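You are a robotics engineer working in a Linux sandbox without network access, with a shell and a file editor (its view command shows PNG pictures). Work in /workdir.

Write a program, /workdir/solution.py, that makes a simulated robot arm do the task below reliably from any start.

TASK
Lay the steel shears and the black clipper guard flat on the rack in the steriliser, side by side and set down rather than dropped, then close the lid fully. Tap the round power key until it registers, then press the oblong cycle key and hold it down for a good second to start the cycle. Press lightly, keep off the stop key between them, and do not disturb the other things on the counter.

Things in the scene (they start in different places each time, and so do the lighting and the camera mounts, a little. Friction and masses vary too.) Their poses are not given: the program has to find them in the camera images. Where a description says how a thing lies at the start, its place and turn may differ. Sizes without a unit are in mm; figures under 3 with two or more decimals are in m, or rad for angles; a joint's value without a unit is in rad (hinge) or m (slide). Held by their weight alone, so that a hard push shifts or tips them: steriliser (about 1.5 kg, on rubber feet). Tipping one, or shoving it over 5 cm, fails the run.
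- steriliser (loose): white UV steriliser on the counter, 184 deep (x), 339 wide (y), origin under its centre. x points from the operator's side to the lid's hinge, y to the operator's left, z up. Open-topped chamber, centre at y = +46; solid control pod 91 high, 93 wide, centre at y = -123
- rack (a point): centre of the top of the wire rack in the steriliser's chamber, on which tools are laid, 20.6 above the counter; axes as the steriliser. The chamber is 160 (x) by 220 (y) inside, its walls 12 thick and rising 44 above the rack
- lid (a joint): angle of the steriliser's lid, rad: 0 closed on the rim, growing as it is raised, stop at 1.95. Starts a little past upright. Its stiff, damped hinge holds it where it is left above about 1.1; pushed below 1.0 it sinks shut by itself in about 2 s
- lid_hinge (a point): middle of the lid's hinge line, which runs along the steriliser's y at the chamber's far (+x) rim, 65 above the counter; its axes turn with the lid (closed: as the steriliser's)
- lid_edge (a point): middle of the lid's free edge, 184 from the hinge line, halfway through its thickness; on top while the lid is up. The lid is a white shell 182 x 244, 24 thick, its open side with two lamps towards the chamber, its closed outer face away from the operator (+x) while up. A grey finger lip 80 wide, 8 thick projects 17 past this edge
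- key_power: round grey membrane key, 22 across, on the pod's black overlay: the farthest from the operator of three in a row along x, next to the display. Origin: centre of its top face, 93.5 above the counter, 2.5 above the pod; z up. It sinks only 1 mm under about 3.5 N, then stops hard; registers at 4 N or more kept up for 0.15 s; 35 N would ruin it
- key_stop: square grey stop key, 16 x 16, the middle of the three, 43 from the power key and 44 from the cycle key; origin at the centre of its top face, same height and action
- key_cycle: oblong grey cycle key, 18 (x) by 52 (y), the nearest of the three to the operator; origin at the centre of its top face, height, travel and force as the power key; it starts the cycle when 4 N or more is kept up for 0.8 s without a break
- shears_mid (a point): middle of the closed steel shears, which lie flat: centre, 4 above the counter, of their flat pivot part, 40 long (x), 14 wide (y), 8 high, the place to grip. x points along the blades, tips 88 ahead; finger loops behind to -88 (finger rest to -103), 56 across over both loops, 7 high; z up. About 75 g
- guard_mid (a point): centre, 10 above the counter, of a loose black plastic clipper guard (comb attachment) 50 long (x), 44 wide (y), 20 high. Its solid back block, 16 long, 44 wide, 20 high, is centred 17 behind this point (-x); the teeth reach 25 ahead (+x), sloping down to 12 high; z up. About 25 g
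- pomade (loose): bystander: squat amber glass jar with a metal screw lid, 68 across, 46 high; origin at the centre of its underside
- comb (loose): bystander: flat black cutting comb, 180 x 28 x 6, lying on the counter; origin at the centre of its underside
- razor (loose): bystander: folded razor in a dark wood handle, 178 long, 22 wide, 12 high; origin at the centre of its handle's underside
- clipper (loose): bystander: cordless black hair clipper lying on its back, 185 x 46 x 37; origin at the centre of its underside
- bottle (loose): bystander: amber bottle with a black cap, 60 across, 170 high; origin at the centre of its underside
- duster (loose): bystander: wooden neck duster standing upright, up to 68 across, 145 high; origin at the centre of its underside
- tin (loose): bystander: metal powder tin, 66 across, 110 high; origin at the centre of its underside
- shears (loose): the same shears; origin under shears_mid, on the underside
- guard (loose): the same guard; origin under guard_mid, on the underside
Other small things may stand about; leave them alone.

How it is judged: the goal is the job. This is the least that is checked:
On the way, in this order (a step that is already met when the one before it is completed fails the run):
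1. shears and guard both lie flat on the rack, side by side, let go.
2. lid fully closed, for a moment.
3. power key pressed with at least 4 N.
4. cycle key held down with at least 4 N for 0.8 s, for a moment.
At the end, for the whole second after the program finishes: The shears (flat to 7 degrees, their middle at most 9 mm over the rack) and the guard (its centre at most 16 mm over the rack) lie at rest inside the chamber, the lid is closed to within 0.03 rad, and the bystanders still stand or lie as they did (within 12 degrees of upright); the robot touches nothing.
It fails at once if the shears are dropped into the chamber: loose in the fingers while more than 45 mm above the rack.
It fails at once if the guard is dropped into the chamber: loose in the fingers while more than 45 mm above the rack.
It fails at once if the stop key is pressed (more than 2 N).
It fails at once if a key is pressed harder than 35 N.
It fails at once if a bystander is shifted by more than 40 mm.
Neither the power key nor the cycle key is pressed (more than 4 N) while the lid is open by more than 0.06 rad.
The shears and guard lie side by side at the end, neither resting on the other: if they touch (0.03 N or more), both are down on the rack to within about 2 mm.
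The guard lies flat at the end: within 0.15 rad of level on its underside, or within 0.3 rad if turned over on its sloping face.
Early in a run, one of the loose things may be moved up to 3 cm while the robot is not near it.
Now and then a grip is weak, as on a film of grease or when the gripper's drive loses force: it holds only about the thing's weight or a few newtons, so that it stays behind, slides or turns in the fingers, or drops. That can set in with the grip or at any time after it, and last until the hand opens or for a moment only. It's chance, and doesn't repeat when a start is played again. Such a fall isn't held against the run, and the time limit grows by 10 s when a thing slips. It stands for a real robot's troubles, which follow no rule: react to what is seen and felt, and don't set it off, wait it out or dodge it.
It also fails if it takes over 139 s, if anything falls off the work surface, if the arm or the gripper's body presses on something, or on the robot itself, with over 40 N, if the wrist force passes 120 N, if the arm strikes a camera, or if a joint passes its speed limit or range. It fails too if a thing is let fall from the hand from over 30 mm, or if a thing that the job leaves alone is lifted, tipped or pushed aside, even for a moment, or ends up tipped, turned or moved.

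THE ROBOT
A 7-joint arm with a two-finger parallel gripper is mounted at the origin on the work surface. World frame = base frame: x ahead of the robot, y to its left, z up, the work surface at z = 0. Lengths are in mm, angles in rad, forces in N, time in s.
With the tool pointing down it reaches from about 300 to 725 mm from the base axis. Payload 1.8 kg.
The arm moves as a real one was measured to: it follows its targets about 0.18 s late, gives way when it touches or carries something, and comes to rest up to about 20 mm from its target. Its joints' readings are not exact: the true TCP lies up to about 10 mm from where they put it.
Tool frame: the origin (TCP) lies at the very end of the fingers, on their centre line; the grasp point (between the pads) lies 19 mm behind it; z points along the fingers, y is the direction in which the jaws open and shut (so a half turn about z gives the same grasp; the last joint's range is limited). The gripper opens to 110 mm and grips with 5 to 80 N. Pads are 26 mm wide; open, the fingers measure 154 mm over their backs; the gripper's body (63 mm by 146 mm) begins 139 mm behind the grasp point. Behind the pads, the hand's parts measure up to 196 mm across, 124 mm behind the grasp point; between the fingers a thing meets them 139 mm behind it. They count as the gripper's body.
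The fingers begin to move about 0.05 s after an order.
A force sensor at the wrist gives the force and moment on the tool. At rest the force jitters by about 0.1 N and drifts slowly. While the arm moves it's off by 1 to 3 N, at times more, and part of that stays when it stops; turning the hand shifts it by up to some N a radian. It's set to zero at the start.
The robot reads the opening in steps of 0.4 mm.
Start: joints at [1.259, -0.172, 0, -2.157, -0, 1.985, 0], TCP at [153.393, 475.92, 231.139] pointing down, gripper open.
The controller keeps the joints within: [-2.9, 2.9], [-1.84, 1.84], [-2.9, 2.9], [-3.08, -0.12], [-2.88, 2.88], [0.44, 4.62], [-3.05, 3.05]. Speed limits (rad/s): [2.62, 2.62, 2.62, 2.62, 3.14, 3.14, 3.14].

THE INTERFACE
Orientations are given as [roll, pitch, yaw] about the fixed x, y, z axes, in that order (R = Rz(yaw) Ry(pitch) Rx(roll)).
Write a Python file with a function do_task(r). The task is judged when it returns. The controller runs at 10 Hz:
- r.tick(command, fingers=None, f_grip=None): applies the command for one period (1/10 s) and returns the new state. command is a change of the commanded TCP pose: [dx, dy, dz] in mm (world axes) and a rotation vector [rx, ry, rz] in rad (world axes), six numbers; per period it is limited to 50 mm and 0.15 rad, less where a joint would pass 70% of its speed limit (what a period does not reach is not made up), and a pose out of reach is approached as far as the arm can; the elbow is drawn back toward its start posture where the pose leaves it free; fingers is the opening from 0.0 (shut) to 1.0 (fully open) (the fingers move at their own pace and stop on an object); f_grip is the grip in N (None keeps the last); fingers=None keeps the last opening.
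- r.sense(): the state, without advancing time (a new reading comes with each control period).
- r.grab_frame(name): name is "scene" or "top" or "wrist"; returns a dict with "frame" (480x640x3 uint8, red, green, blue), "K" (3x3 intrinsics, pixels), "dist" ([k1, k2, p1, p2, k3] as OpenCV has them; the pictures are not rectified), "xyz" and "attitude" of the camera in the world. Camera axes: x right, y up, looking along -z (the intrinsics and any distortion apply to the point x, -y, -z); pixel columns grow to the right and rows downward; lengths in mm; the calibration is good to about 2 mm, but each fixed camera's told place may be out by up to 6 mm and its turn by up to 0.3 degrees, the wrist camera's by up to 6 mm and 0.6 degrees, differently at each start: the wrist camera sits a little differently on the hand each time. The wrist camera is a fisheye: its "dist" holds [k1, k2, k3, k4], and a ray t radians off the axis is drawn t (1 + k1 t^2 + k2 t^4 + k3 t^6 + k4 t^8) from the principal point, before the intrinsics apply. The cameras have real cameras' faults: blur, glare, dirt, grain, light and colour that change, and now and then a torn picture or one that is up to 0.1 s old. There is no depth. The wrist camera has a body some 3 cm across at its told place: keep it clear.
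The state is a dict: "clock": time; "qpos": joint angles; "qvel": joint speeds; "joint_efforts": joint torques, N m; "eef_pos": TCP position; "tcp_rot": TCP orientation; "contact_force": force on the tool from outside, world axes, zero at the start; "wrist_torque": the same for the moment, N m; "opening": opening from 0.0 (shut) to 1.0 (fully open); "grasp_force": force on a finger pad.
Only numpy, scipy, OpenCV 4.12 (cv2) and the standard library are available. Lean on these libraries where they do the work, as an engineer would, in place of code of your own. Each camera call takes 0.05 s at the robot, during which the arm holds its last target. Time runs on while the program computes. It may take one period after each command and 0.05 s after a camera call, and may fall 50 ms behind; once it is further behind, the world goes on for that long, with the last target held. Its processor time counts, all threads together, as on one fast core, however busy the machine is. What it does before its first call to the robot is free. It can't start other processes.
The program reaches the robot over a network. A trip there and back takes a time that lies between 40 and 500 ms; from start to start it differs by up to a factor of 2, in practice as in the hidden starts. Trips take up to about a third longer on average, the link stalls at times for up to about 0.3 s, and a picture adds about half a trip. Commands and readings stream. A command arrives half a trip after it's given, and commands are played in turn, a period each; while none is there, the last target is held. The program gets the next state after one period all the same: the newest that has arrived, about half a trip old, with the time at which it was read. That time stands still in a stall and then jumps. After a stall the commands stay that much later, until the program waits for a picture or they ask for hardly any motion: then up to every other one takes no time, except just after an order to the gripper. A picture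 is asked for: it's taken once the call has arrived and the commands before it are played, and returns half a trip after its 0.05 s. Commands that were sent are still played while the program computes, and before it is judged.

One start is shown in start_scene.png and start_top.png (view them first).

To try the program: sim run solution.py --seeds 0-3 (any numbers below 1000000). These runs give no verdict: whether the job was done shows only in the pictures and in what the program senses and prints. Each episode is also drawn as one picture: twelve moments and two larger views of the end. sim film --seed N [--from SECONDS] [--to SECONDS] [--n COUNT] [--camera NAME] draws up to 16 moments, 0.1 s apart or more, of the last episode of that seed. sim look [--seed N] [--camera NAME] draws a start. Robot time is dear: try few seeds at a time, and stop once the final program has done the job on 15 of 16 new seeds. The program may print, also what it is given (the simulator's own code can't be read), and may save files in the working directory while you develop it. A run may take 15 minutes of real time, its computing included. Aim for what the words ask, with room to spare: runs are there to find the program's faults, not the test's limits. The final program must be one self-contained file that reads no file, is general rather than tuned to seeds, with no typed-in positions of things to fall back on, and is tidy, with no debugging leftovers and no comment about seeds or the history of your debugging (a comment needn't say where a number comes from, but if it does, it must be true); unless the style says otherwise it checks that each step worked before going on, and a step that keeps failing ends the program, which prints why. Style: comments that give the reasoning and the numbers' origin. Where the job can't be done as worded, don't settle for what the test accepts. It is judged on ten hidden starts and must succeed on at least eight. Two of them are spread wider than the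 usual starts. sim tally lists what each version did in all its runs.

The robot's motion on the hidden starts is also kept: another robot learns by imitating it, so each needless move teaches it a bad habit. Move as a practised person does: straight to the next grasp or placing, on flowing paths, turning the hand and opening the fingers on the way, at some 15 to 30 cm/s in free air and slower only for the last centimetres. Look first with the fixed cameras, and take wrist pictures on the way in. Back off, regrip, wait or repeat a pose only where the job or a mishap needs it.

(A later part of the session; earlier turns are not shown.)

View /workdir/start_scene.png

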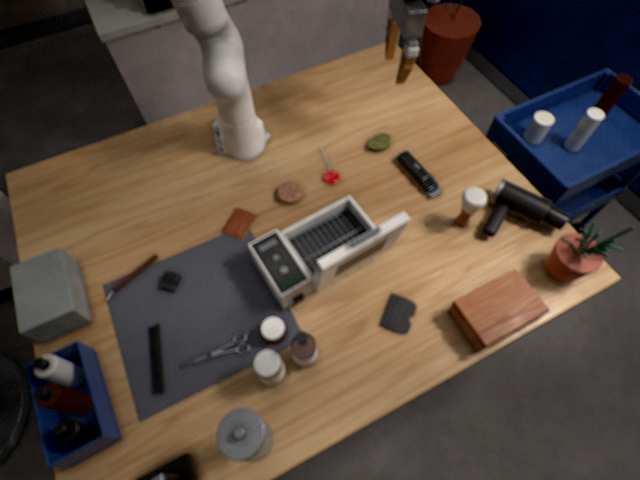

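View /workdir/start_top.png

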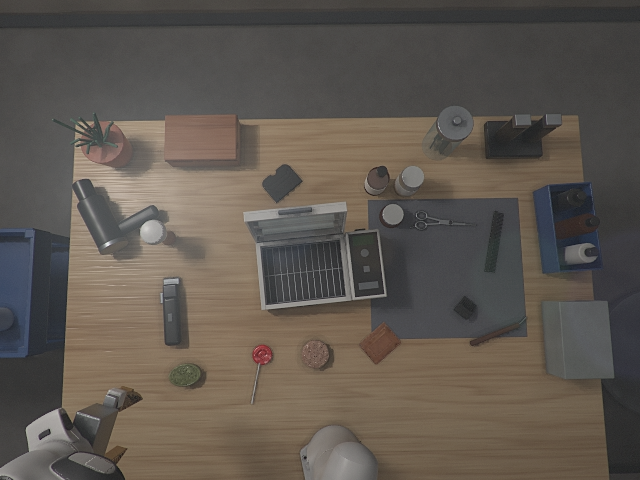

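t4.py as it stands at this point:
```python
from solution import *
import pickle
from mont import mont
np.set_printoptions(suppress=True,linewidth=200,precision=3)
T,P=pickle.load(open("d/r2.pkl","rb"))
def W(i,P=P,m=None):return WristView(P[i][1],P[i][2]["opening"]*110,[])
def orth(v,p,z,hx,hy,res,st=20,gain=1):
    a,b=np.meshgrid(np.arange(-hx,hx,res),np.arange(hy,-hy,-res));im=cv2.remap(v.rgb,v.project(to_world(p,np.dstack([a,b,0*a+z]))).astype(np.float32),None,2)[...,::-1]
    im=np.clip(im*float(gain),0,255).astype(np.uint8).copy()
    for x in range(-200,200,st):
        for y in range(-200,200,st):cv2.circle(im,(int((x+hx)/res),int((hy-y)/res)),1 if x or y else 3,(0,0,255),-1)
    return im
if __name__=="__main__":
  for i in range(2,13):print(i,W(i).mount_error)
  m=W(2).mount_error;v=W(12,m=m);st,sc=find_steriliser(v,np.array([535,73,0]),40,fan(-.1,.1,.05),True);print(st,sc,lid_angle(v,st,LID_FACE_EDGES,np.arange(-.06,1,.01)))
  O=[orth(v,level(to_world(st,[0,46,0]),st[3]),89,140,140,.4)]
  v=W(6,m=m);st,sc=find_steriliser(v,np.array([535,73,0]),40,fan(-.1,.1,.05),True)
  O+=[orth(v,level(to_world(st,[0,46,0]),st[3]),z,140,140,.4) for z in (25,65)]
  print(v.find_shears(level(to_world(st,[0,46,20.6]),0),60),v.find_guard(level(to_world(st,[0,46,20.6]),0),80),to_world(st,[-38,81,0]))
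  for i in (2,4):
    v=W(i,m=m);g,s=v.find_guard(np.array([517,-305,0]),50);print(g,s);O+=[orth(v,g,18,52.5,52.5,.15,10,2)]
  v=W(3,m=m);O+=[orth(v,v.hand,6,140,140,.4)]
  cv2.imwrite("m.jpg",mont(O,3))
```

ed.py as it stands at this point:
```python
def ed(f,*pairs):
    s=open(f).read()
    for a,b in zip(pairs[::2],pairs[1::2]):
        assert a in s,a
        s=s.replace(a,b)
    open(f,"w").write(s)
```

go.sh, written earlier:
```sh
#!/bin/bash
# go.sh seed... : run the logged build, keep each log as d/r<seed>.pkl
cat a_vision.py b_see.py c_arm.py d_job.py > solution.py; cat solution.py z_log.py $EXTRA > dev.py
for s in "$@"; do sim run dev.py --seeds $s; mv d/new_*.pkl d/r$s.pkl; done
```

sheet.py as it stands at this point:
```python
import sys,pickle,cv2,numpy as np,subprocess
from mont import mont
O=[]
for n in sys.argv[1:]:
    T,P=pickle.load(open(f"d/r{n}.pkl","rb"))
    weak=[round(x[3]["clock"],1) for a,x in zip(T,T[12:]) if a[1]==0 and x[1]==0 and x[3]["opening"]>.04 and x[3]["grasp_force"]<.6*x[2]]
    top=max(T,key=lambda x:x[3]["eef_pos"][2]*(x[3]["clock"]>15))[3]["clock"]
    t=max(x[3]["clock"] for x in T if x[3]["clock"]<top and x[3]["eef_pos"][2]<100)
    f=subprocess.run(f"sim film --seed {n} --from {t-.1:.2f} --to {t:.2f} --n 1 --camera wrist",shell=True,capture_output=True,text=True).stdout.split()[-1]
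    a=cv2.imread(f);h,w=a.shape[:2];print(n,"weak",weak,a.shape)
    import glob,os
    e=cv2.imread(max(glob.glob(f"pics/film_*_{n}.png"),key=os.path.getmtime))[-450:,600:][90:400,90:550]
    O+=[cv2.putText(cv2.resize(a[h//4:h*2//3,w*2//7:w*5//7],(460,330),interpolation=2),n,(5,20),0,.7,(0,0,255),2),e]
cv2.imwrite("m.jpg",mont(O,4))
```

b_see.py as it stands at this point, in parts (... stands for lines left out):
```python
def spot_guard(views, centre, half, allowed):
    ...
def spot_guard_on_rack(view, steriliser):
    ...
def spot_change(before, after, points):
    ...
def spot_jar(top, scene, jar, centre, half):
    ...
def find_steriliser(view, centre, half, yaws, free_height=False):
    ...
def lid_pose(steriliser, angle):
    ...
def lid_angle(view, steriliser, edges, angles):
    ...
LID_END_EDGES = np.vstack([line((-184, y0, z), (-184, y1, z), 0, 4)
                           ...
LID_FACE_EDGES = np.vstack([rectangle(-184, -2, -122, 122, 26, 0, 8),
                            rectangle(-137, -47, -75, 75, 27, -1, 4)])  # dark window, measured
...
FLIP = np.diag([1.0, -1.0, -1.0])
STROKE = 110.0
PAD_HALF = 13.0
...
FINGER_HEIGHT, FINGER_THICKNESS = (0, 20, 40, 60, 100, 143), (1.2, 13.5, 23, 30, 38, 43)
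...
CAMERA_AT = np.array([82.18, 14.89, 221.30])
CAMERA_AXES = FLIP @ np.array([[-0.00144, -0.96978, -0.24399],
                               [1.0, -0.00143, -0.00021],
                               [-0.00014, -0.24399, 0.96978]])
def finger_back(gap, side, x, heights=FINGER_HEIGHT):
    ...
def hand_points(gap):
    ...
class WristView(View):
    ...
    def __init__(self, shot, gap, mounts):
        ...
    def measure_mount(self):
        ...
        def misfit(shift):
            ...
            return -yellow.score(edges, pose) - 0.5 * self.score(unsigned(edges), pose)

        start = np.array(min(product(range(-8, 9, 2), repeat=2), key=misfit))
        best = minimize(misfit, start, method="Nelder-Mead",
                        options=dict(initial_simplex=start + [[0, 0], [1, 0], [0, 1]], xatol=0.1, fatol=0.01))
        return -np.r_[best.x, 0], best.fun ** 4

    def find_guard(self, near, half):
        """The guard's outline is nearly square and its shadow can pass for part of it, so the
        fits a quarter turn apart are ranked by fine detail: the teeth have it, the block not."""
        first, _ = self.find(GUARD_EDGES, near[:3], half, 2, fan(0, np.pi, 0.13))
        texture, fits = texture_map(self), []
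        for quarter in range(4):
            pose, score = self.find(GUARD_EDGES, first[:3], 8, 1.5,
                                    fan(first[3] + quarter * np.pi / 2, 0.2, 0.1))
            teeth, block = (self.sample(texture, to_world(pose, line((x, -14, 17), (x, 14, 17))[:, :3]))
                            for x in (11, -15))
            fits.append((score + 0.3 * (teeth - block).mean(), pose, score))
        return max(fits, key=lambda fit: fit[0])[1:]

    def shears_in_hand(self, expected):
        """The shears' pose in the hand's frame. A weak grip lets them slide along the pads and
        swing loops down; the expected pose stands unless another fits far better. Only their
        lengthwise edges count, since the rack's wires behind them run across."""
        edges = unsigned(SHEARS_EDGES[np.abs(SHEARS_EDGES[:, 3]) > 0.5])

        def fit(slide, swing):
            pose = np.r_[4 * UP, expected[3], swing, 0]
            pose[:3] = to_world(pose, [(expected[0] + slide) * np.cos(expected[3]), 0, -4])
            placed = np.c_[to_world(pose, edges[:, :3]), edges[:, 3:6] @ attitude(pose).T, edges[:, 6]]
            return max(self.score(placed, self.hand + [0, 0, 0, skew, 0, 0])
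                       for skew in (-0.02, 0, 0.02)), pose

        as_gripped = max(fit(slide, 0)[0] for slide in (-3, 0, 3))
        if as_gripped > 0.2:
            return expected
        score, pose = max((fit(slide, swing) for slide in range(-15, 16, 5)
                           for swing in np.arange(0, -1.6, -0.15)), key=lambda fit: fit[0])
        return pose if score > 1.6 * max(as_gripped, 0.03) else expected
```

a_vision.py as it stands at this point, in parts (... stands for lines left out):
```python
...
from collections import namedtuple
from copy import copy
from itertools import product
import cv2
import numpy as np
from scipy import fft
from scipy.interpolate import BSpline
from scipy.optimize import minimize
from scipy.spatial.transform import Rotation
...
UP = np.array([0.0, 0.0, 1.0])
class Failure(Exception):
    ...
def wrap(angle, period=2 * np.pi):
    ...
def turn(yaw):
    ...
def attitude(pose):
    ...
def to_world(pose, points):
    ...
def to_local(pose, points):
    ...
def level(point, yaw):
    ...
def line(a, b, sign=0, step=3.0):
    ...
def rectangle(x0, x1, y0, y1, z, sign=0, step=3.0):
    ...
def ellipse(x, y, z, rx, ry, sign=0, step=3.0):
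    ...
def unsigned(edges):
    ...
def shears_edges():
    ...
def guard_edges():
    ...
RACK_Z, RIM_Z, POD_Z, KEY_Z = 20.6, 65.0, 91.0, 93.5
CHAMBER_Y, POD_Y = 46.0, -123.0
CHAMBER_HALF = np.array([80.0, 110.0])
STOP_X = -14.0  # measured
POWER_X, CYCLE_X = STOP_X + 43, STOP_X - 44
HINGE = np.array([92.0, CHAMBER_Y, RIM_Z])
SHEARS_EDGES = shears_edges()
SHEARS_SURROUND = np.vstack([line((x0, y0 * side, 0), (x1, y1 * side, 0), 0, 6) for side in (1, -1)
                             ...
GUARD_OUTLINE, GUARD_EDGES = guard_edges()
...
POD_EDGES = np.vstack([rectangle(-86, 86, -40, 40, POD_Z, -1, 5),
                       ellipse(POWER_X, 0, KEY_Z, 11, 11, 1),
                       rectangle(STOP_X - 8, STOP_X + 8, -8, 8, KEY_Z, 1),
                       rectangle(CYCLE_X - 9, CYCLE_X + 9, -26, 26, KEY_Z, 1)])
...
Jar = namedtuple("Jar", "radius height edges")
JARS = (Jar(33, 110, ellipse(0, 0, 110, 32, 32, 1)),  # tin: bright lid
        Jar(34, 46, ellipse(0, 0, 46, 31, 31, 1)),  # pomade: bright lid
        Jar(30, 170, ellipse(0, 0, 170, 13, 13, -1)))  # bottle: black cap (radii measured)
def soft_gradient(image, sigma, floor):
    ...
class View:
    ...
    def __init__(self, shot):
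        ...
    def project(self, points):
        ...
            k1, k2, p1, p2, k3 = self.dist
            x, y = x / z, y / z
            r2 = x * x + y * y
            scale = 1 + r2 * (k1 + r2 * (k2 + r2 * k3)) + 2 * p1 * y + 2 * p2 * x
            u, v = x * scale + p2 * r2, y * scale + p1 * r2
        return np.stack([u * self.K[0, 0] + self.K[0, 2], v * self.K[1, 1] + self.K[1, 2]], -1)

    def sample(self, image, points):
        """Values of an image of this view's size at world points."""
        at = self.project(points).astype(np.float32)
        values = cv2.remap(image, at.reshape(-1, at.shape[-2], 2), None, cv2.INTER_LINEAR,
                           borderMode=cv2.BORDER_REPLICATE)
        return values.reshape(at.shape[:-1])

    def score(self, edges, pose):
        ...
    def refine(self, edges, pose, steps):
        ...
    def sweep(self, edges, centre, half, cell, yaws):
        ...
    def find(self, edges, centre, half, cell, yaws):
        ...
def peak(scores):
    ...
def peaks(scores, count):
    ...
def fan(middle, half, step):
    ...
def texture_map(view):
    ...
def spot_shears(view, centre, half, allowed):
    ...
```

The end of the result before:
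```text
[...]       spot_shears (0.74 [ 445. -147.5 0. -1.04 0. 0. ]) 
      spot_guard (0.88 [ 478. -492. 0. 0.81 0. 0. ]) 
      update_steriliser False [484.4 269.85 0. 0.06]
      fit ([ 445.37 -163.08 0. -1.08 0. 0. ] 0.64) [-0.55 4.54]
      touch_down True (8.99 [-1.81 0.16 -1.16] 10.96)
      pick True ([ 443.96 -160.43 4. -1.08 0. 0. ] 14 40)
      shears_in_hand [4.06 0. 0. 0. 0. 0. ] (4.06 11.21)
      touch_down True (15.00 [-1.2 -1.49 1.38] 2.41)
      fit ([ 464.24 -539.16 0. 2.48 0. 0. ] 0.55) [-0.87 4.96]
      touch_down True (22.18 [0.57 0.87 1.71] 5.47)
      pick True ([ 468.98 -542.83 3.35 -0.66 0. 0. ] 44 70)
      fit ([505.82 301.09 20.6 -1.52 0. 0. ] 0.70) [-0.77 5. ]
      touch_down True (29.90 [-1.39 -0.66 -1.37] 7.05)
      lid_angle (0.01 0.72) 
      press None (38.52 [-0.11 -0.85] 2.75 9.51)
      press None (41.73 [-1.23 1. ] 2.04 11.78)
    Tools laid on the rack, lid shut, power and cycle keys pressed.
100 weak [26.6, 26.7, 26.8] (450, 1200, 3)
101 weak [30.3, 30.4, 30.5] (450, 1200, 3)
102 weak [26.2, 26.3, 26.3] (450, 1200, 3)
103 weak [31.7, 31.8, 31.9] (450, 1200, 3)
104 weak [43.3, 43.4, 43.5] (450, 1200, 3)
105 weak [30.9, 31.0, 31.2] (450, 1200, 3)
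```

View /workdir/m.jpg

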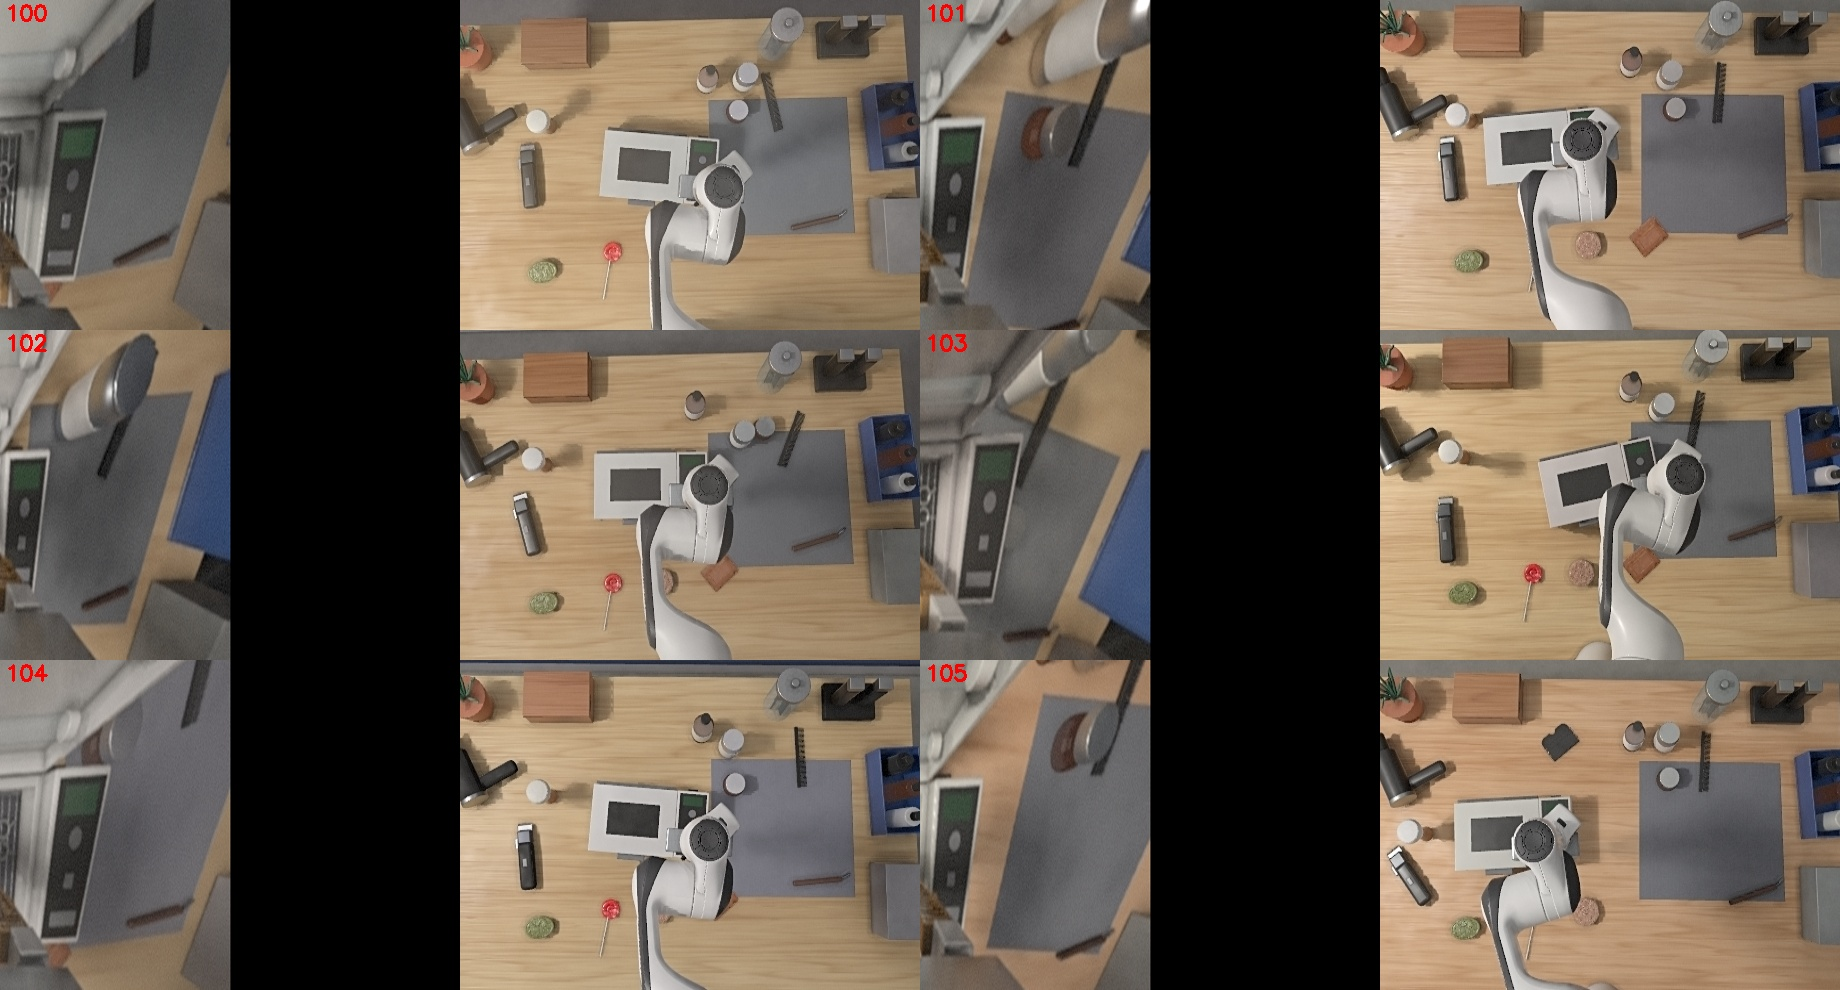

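```bash
cd /workdir; sed -i 's/a=cv2.imread(f);/a=cv2.imread(f)[:,:600];/; s/x\[3\]\["opening"\]>.04/.04<x[3]["opening"]<.46/' sheet.py; cat > t7.py <<'E'
from t4 import *
import os
if not os.path.exists("d/G.pkl"):
    G=[]
    for n,I in (("100",(4,)),("101",(4,)),("102",(4,)),("103",(5,)),("104",(4,5,6)),("105",(4,)),("x39",(5,)),("x21",(5,)),("x6",(5,)),("2",(2,4)),("4",(4,)),("17",(4,)),("12",(4,)),("28",(5,)),("103",(2,)),("100",(2,)),("102",(2,))):
        T,P=pickle.load(open(f"d/r{n}.pkl","rb"));G+=[(n,P[i]) for i in I]
    pickle.dump(G,open("d/G.pkl","wb"))
O=[]
for n,p in pickle.load(open("d/G.pkl","rb")):
    v=W(0,[p]);c=to_world(v.hand,[25,0,0])*[1,1,0]
    if v.gap<45:c=np.array({"2":[517,-305,0],"103":[545,-330,0],"100":[425,-260,0],"102":[545,-265,0]}[n])
    s,r=spot_guard([v],c,55,lambda g:1);g,sc=v.find_guard(r,15)
    im=orth(v,g,18,60,60,.3,200);im=np.clip((im-im.min()*1.)*220/(np.median(im)*1.1-im.min()),0,255).astype(np.uint8)
    for e in GUARD_OUTLINE[::2]:cv2.circle(im,(int((e[0]+60)/.3),int((60-e[1])/.3)),1,(0,0,255),-1)
    e=to_local(g,r[:3]);cv2.circle(im,(int((e[0]+60)/.3),int((60-e[1])/.3)),3,(0,255,0),-1)
    O.append(cv2.putText(im,"%s %.2f %.2f"%(n,s,sc),(5,20),0,.7,(0,0,255),2))
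cv2.imwrite("m.jpg",mont(O,5))
E
python3 t7.py; python3 - <<'E'
import pickle
for n,a,b in ((103,8.6,10.6),(103,13.6,15.5),(102,19.8,21.4)):
    T,P=pickle.load(open(f"d/r{n}.pkl","rb"))
    print([(round(x[3]["clock"],1),round(float(x[3]["eef_pos"][2]),1),round(x[3]["opening"]*110,1),round(x[3]["grasp_force"]),round(float(x[3]["contact_force"][2]))) for x in T if a<x[3]["clock"]<b])
E
```

View /workdir/m.jpg

```text
[(8.6, 3.5, 39.9, 4, 7), (8.7, 3.3, 39.9, 5, 10), (8.9, 3.2, 39.9, 6, 12), (9.0, 3.1, 39.9, 6, 12), (9.1, 3.6, 37.1, 3, 5), (9.1, 3.9, 20.3, 2, 2), (9.3, 3.7, 11.2, 46, 5), (9.3, 3.7, 9.5, 34, 3), (9.5, 3.5, 13.7, 2, 2), (9.6, 3.5, 13.7, 2, 2), (9.6, 4.1, 13.7, 1, 0), (9.7, 7.1, 13.3, 2, -2), (9.9, 21.4, 2.1, 0, -1), (10.0, 35.9, 0.4, 0, 0), (10.1, 56.6, 0.4, 0, -1), (10.2, 81.2, 0.4, 0, 1), (10.3, 96.7, 0.4, 0, 2), (10.3, 105.7, 0.4, 0, 1), (10.5, 119.4, 35.7, 0, 0), (10.6, 124.0, 72.9, 0, 0)]
[(13.7, 2.6, 39.9, 4, 7), (13.8, 2.5, 39.9, 4, 8), (13.9, 2.5, 39.9, 4, 8), (13.9, 2.5, 38.5, 4, 8), (14.0, 3.2, 10.5, 36, 3), (14.2, 3.2, 8.1, 46, 3), (14.3, 3.2, 8.1, 46, 3), (14.3, 3.2, 8.1, 46, 3), (14.4, 3.4, 8.1, 46, 3), (14.6, 4.3, 8.1, 46, -1), (14.7, 7.8, 8.1, 45, -2), (14.7, 13.6, 8.1, 45, -2), (14.9, 36.4, 8.1, 45, -2), (15.0, 55.4, 8.1, 45, -1), (15.1, 76.5, 8.1, 45, 0), (15.2, 94.6, 8.1, 45, 1), (15.3, 106.9, 8.1, 45, 0), (15.3, 112.0, 8.1, 45, 0), (15.5, 123.0, 8.1, 45, 1)]
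[(19.8, 47.3, 70.1, 0, 0), (19.9, 30.9, 70.1, 0, -1), (20.0, 21.4, 70.1, 13, 20), (20.2, 13.3, 70.1, 0, 0), (20.2, 10.2, 70.1, 0, 0), (20.3, 8.6, 70.1, 0, 0), (20.4, 4.0, 70.1, 4, 7), (20.5, 4.2, 70.1, 2, 4), (20.6, 7.7, 52.9, 0, 0), (20.8, 11.3, 42.0, 30, 0), (20.8, 12.8, 42.0, 30, 0), (21.0, 13.3, 42.0, 30, 0), (21.1, 13.3, 42.0, 30, -1), (21.1, 14.2, 42.0, 30, -1), (21.3, 20.6, 42.0, 30, -2), (21.4, 31.3, 42.0, 30, -2)]
```

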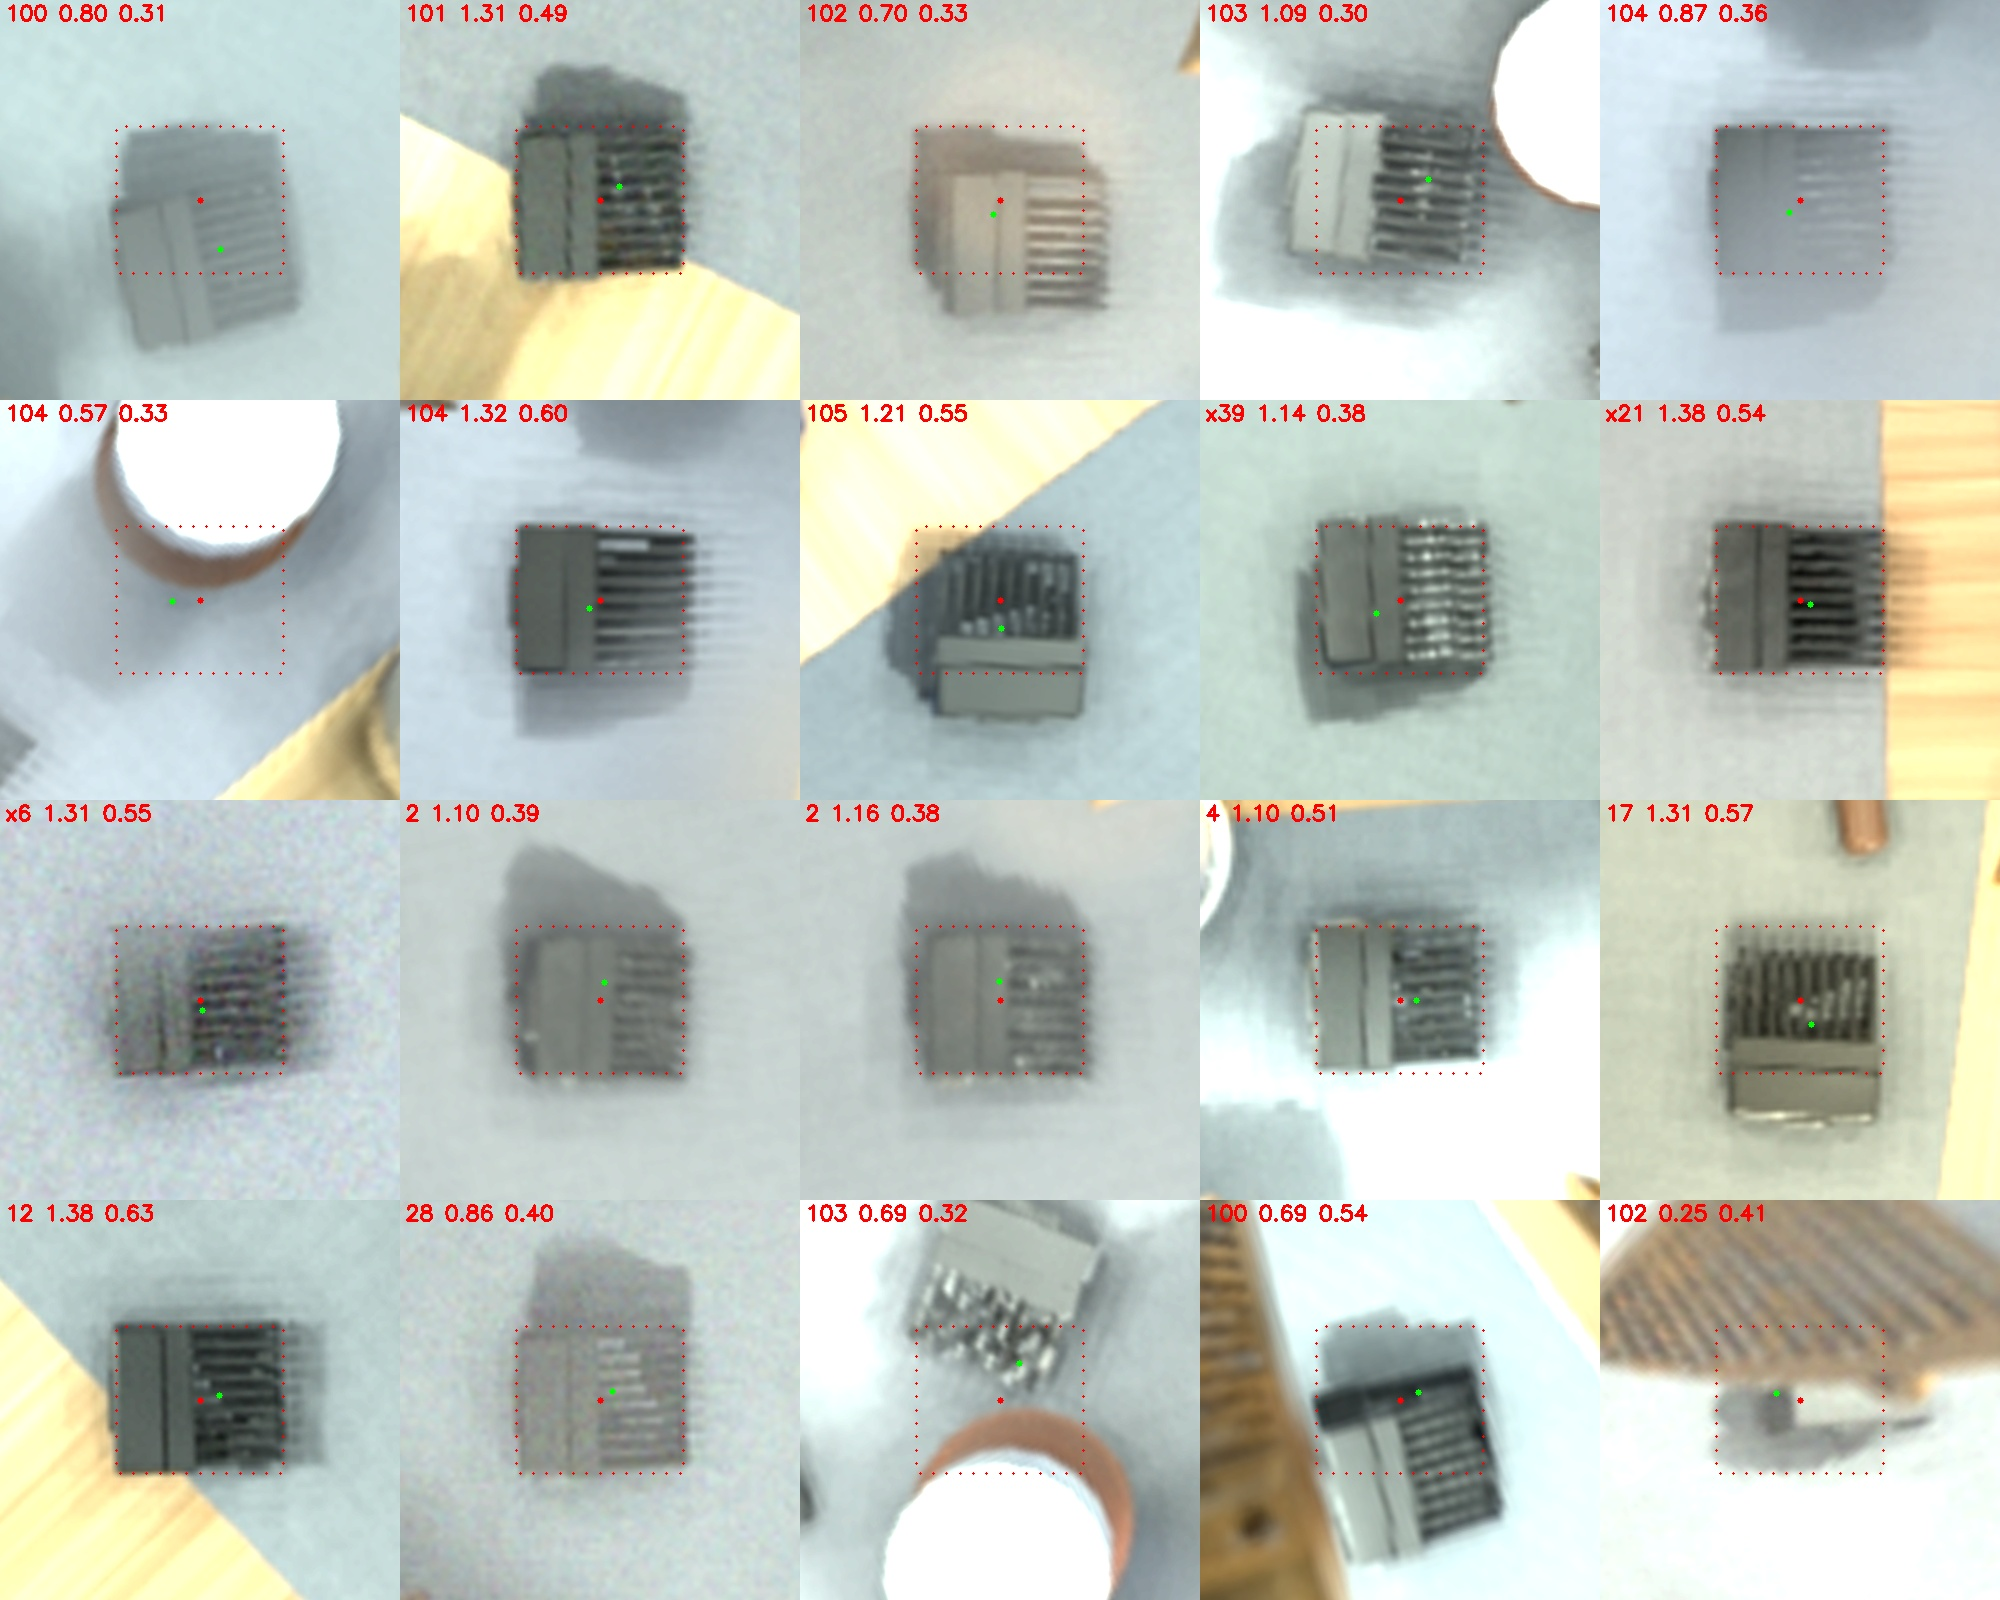

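```bash
cd /workdir; python3 - <<'E'
s=open("b_see.py").read()
i=s.index("    def find_guard");j=s.index("    def shears_in_hand")
s=s[:i]+'''    def find_guard(self, near, half):
        """(pose, score) of the guard within half of near. Shadow and sheen can shift its outline
        by 20 mm, so it is fixed mainly by the grating of its teeth (pitch 5.1, x -2..25) beside
        the plain block with its groove at x = -9 (all measured)."""
        size = half + 32
        x, y = np.meshgrid(*[np.arange(-size, size + 1, dtype=np.float32)] * 2)
        flat = np.log(12 + self.sample(self.grey, near[:3] + np.dstack([x, y, 0 * x + 17]),
                                       cv2.INTER_CUBIC).clip(0))
        carrier = np.exp(2j * np.pi * y / 5.1).astype(np.complex64)

        def at(image, dx, dy=0):
            return image[32 + dy:dy - 32, 32 + dx:dx - 32]

        def fits(yaw):
            spin = cv2.getRotationMatrix2D((size, size), np.degrees(yaw), 1)
            image = cv2.warpAffine(flat, spin, x.shape, flags=cv2.INTER_CUBIC,
                                   borderMode=cv2.BORDER_REPLICATE)
            detail = np.tanh((image - cv2.GaussianBlur(image, (0, 0), 1.8)) / 0.04)
            wave = cv2.blur((detail * carrier).view(np.float32).reshape(*x.shape, 2), (9, 45))
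            grating = cv2.blur(cv2.magnitude(*cv2.split(wave)), (17, 1))
            across = cv2.blur(detail, (1, 41))
            ends = np.abs(np.gradient(across, axis=1))
            sides = np.abs(np.gradient(cv2.blur(detail, (21, 1)), axis=0))
            for way in (1, -1):
                score = (2 * at(grating, 11 * way) - at(grating, -14 * way) - 0.3 * at(across, -9 * way)
                         + 0.15 * (at(ends, -25 * way) + at(ends, -2 * way)
                                   + at(sides, -14 * way, 22) + at(sides, -14 * way, -22)))
                i = peak(score * at(np.hypot(x, y) <= half, 0))
                place = near[:3] + turn(yaw) @ [at(x, 0)[i], at(y, 0)[i], 0]
                yield level(place, yaw + np.pi * (way < 0)), float(score[i])

        def best(yaws):
            return max((fit for yaw in yaws for fit in fits(yaw)), key=lambda fit: fit[1])

        return best(fan(best(np.arange(0, np.pi, 0.1))[0][3], 0.1, 0.033))

'''+s[j:]
open("b_see.py","w").write(s)
from ed import ed
ed("a_vision.py","def sample(self, image, points)","def sample(self, image, points, interpolation=cv2.INTER_LINEAR)","2), None, cv2.INTER_LINEAR,\n","2), None, interpolation,\n")
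ed("t7.py","g,sc=v.find_guard(r,15)","c=np.array([635,-305,0]) if n=='104' else c;t=time.process_time();g,sc=v.find_guard(level(c,0),70);t=time.process_time()-t;print(n,'%.2f %.2f'%(t,sc),np.array([v.find_guard(level(g[:3]+turn(a)@[110,0,0],0),70)[1] for a in range(6)]).round(2))","import os","import os,time")
E
./go.sh; python3 t7.py
```

View /workdir/m.jpg

```text
100 0.05 0.75 [0.17 0.58 0.52 0.55 0.44 0.26]
101 0.06 1.36 [0.42 0.64 0.62 0.57 0.36 0.3 ]
102 0.05 1.17 [0.38 0.36 0.3  0.33 0.39 0.48]
103 0.06 1.21 [0.47 0.51 0.54 0.49 0.36 0.47]
104 0.05 0.74 [0.34 0.43 0.62 0.62 0.46 0.52]
104 0.05 0.55 [0.44 0.41 0.39 0.15 0.29 0.58]
104 0.05 1.42 [0.48 0.56 0.55 0.5  0.33 0.5 ]
105 0.05 1.29 [0.45 0.44 0.5  0.54 0.43 0.58]
x39 0.05 1.36 [0.36 0.58 0.57 0.48 0.34 0.32]
x21 0.05 1.30 [0.49 0.56 0.45 0.47 0.55 0.53]
x6 0.05 1.03 [0.36 0.59 0.6  0.56 0.51 0.47]
2 0.05 0.71 [0.46 0.35 0.23 0.25 0.39 0.46]
2 0.05 0.95 [0.41 0.35 0.48 0.42 0.45 0.19]
4 0.05 1.22 [0.48 0.46 0.55 0.41 0.47 0.54]
17 0.05 1.26 [0.22 0.41 0.62 0.5  0.49 0.38]
12 0.05 1.24 [0.48 0.51 0.63 0.53 0.33 0.33]
28 0.05 0.97 [0.38 0.38 0.36 0.44 0.22 0.47]
103 0.05 0.65 [0.59 0.4  0.55 0.51 0.48 0.16]
100 0.06 1.05 [0.56 0.51 0.39 0.34 0.58 0.57]
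102 0.05 0.44 [0.5  0.41 0.37 0.42 0.49 0.45]
```

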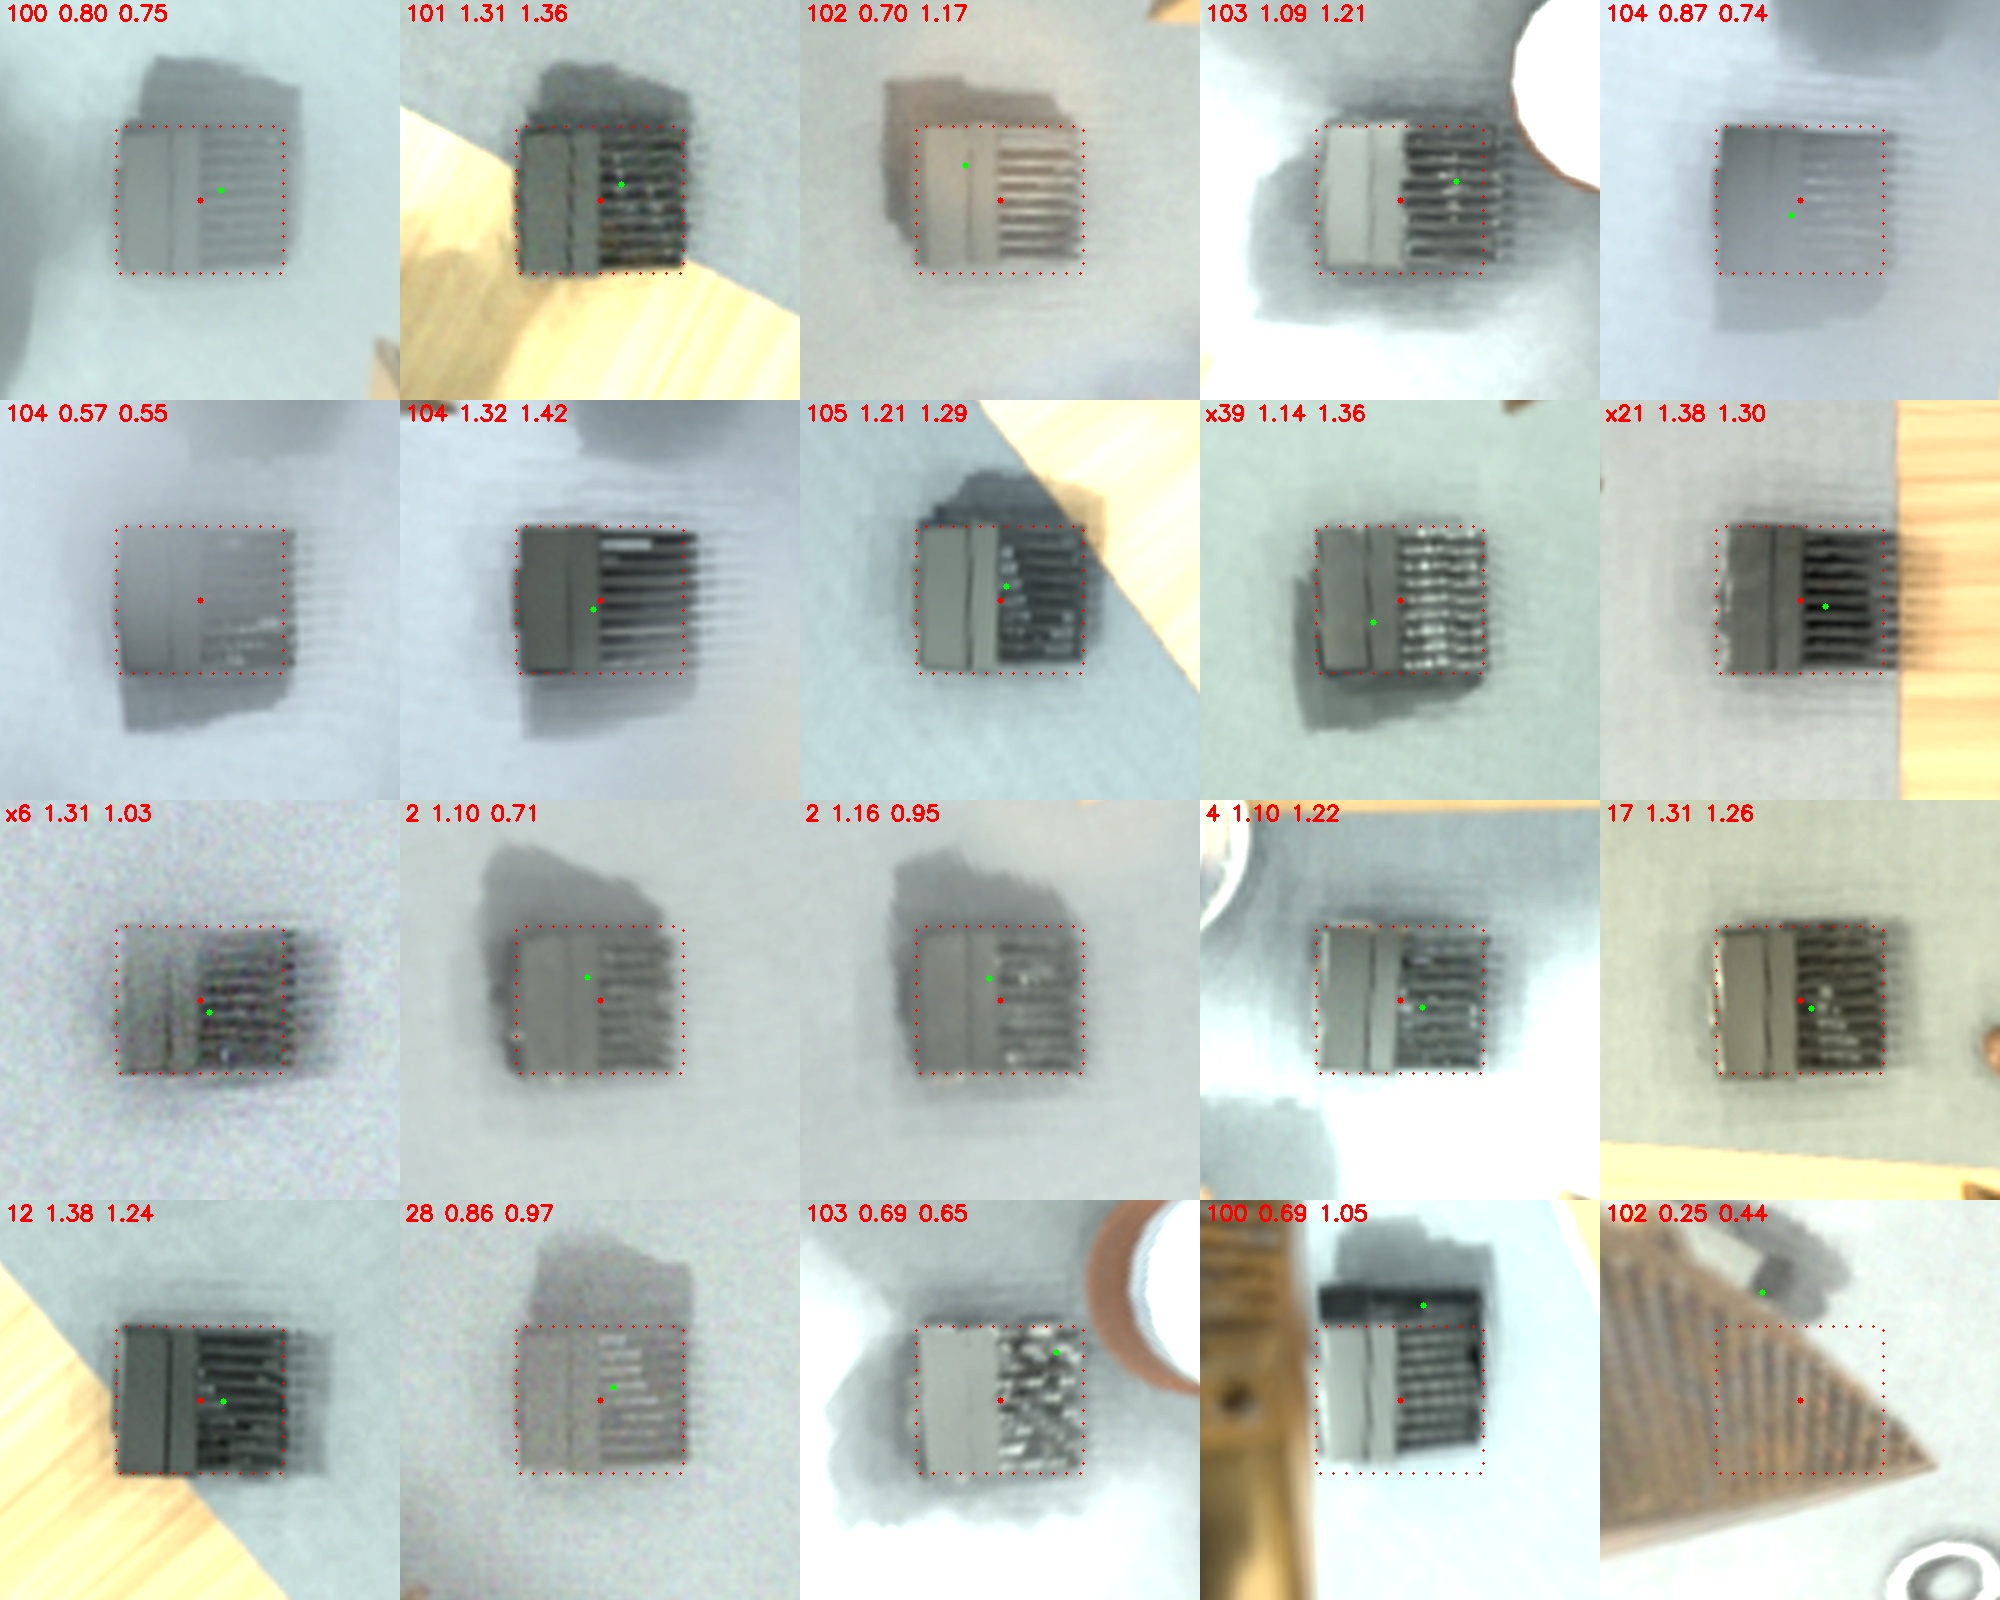

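```bash
cd /workdir; python3 - <<'E'
from ed import ed
ed("b_see.py","""        flat = np.log(12 + self.sample(self.grey, near[:3] + np.dstack([x, y, 0 * x + 17]),
                                       cv2.INTER_CUBIC).clip(0))
""","""        grid = near[:3] + np.dstack([x, y, 0 * x + 17])
        flat = np.log(12 + self.sample(self.grey, grid, cv2.INTER_CUBIC).clip(0))
        flat = np.tanh((flat - cv2.GaussianBlur(flat, (0, 0), 1.8)) / 0.025)  # faint counts too
        flat *= self.sample(self.clear, grid)  # the fingers' ribs are a grating as well
""","""            image = cv2.warpAffine(flat, spin, x.shape, flags=cv2.INTER_CUBIC,
                                   borderMode=cv2.BORDER_REPLICATE)
            detail = np.tanh((image - cv2.GaussianBlur(image, (0, 0), 1.8)) / 0.04)
""","""            detail = cv2.warpAffine(flat, spin, x.shape, flags=cv2.INTER_CUBIC)
""","-2 * way","0","x -2..25","x 0..25","11 * way","12 * way")
E
./go.sh; python3 t7.py; cat > t8.py <<'E'
from t4 import *
import time
for n,I in (("x39",(4,6)),("x21",(4,6)),("x6",(4,7,9)),("2",(6,)),("28",(4,)),("y39",(4,6,10,11)),("y21",(5,6))):
    T,P=pickle.load(open(f"d/r{n}.pkl","rb"))
    j=Job.__new__(Job);j.poses={};s0,_=find_steriliser(View(P[0][1]),WORKSPACE,WORKSPACE_HALF,fan(0,.9,.06))
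    for i in I:
        v=W(i,P);j.steriliser=s0;j.update_steriliser(v,False);o="%s %d"%(n,i);t=time.process_time()
        for c,h in (([0,46,20.6],105),([0,POD_Y,92],80),([0,-100,0],160)):
            p,s=v.find_guard(to_world(j.steriliser,c),h);o+=" | %.2f %s %.2f"%(s,to_local(j.steriliser,p[:3])[:2].round(),p[3])
        print(o,round(time.process_time()-t,2))
E
python3 t8.py
```

```text
100 0.05 1.07 [0.21 0.38 0.46 0.36 0.51 0.33]
101 0.05 1.57 [0.52 0.45 0.46 0.55 0.41 0.36]
102 0.05 1.22 [0.43 0.39 0.37 0.24 0.3  0.55]
103 0.05 1.37 [0.52 0.59 0.64 0.24 0.28 0.26]
104 0.05 0.94 [0.42 0.52 0.53 0.21 0.33 0.62]
104 0.05 0.74 [0.52 0.45 0.44 0.18 0.32 0.63]
104 0.05 1.54 [0.59 0.65 0.46 0.19 0.29 0.54]
105 0.05 1.43 [0.55 0.27 0.21 0.54 0.55 0.6 ]
x39 0.05 1.53 [0.42 0.5  0.57 0.31 0.41 0.35]
x21 0.05 1.45 [0.64 0.25 0.44 0.53 0.64 0.66]
x6 0.05 1.17 [0.45 0.64 0.53 0.5  0.56 0.56]
2 0.05 0.89 [0.49 0.39 0.32 0.31 0.48 0.51]
2 0.05 1.14 [0.48 0.39 0.33 0.31 0.32 0.26]
4 0.05 1.34 [0.63 0.52 0.43 0.34 0.43 0.69]
17 0.05 1.41 [0.28 0.44 0.47 0.39 0.47 0.47]
12 0.05 1.37 [0.6  0.7  0.53 0.47 0.46 0.36]
28 0.05 1.18 [0.48 0.41 0.34 0.35 0.3  0.56]
103 0.05 0.75 [0.67 0.51 0.51 0.54 0.5  0.25]
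100 0.04 0.63 [0.39 0.26 0.   0.03 0.22 0.4 ]
102 0.05 0.30 [0.4  0.4  0.12 0.16 0.5  0.56]
x39 4 | 0.92 [-54.  76.] 7.85 | 0.75 [  58. -159.] 4.71 | 0.79 [-59.  45.] 1.57 0.29
x39 6 | 0.88 [-50.  44.] 7.85 | 0.74 [ 62. -88.] 4.71 | 0.79 [-60.  44.] 1.60 0.29
x21 4 | 0.87 [ 55. 114.] 1.50 | 0.79 [-14. -46.] 4.61 | 0.81 [ 62. -37.] 4.64 0.3
x21 6 | 0.80 [ 56. 113.] 1.47 | 1.71 [ -35. -115.] 5.91 | 0.77 [61. 18.] 4.61 0.3
x6 4 | 0.88 [52. 63.] 7.85 | 0.69 [  73. -120.] 3.10 | 0.79 [-58.  -1.] 4.74 0.29
x6 7 | 1.43 [-38.  82.] 6.27 | 0.73 [ 60. -81.] 4.71 | 0.82 [-60.  47.] 1.60 0.29
x6 9 | 1.40 [-51. -40.] 5.94 | 0.91 [-24. -86.] 1.23 | 1.50 [-60. -38.] 5.91 0.31
2 6 | 1.28 [-49.  77.] 2.97 | 0.60 [  61. -151.] 4.57 | 0.71 [57. 36.] 4.61 0.3
28 4 | 0.78 [ 57. 113.] 1.40 | 0.69 [  60. -160.] 4.54 | 0.70 [57. 34.] 4.57 0.3
y39 4 | 0.82 [-52.  -5.] 4.71 | 0.74 [  -3. -159.] 4.67 | 0.79 [-56.  34.] 1.60 0.32
y39 6 | 0.84 [-54. 113.] 1.57 | 0.71 [  30. -156.] 4.67 | 0.77 [-60.  26.] 7.85 0.3
y39 10 | 0.84 [-55.  51.] 1.57 | 0.60 [ -58. -147.] 4.67 | 0.76 [-59. -31.] 1.60 0.32
y39 11 | 0.94 [-28. 134.] 1.47 | 0.68 [  -8. -153.] 4.61 | 0.78 [-58. -30.] 1.50 0.33
y21 5 | 0.81 [ 73. 121.] 1.40 | 0.70 [  73. -153.] 4.64 | 0.72 [-65. -34.] 1.47 0.32
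y21 6 | 0.83 [-23.  95.] 1.47 | 0.70 [  62. -160.] 4.61 | 0.73 [57. 37.] 4.61 0.33
```

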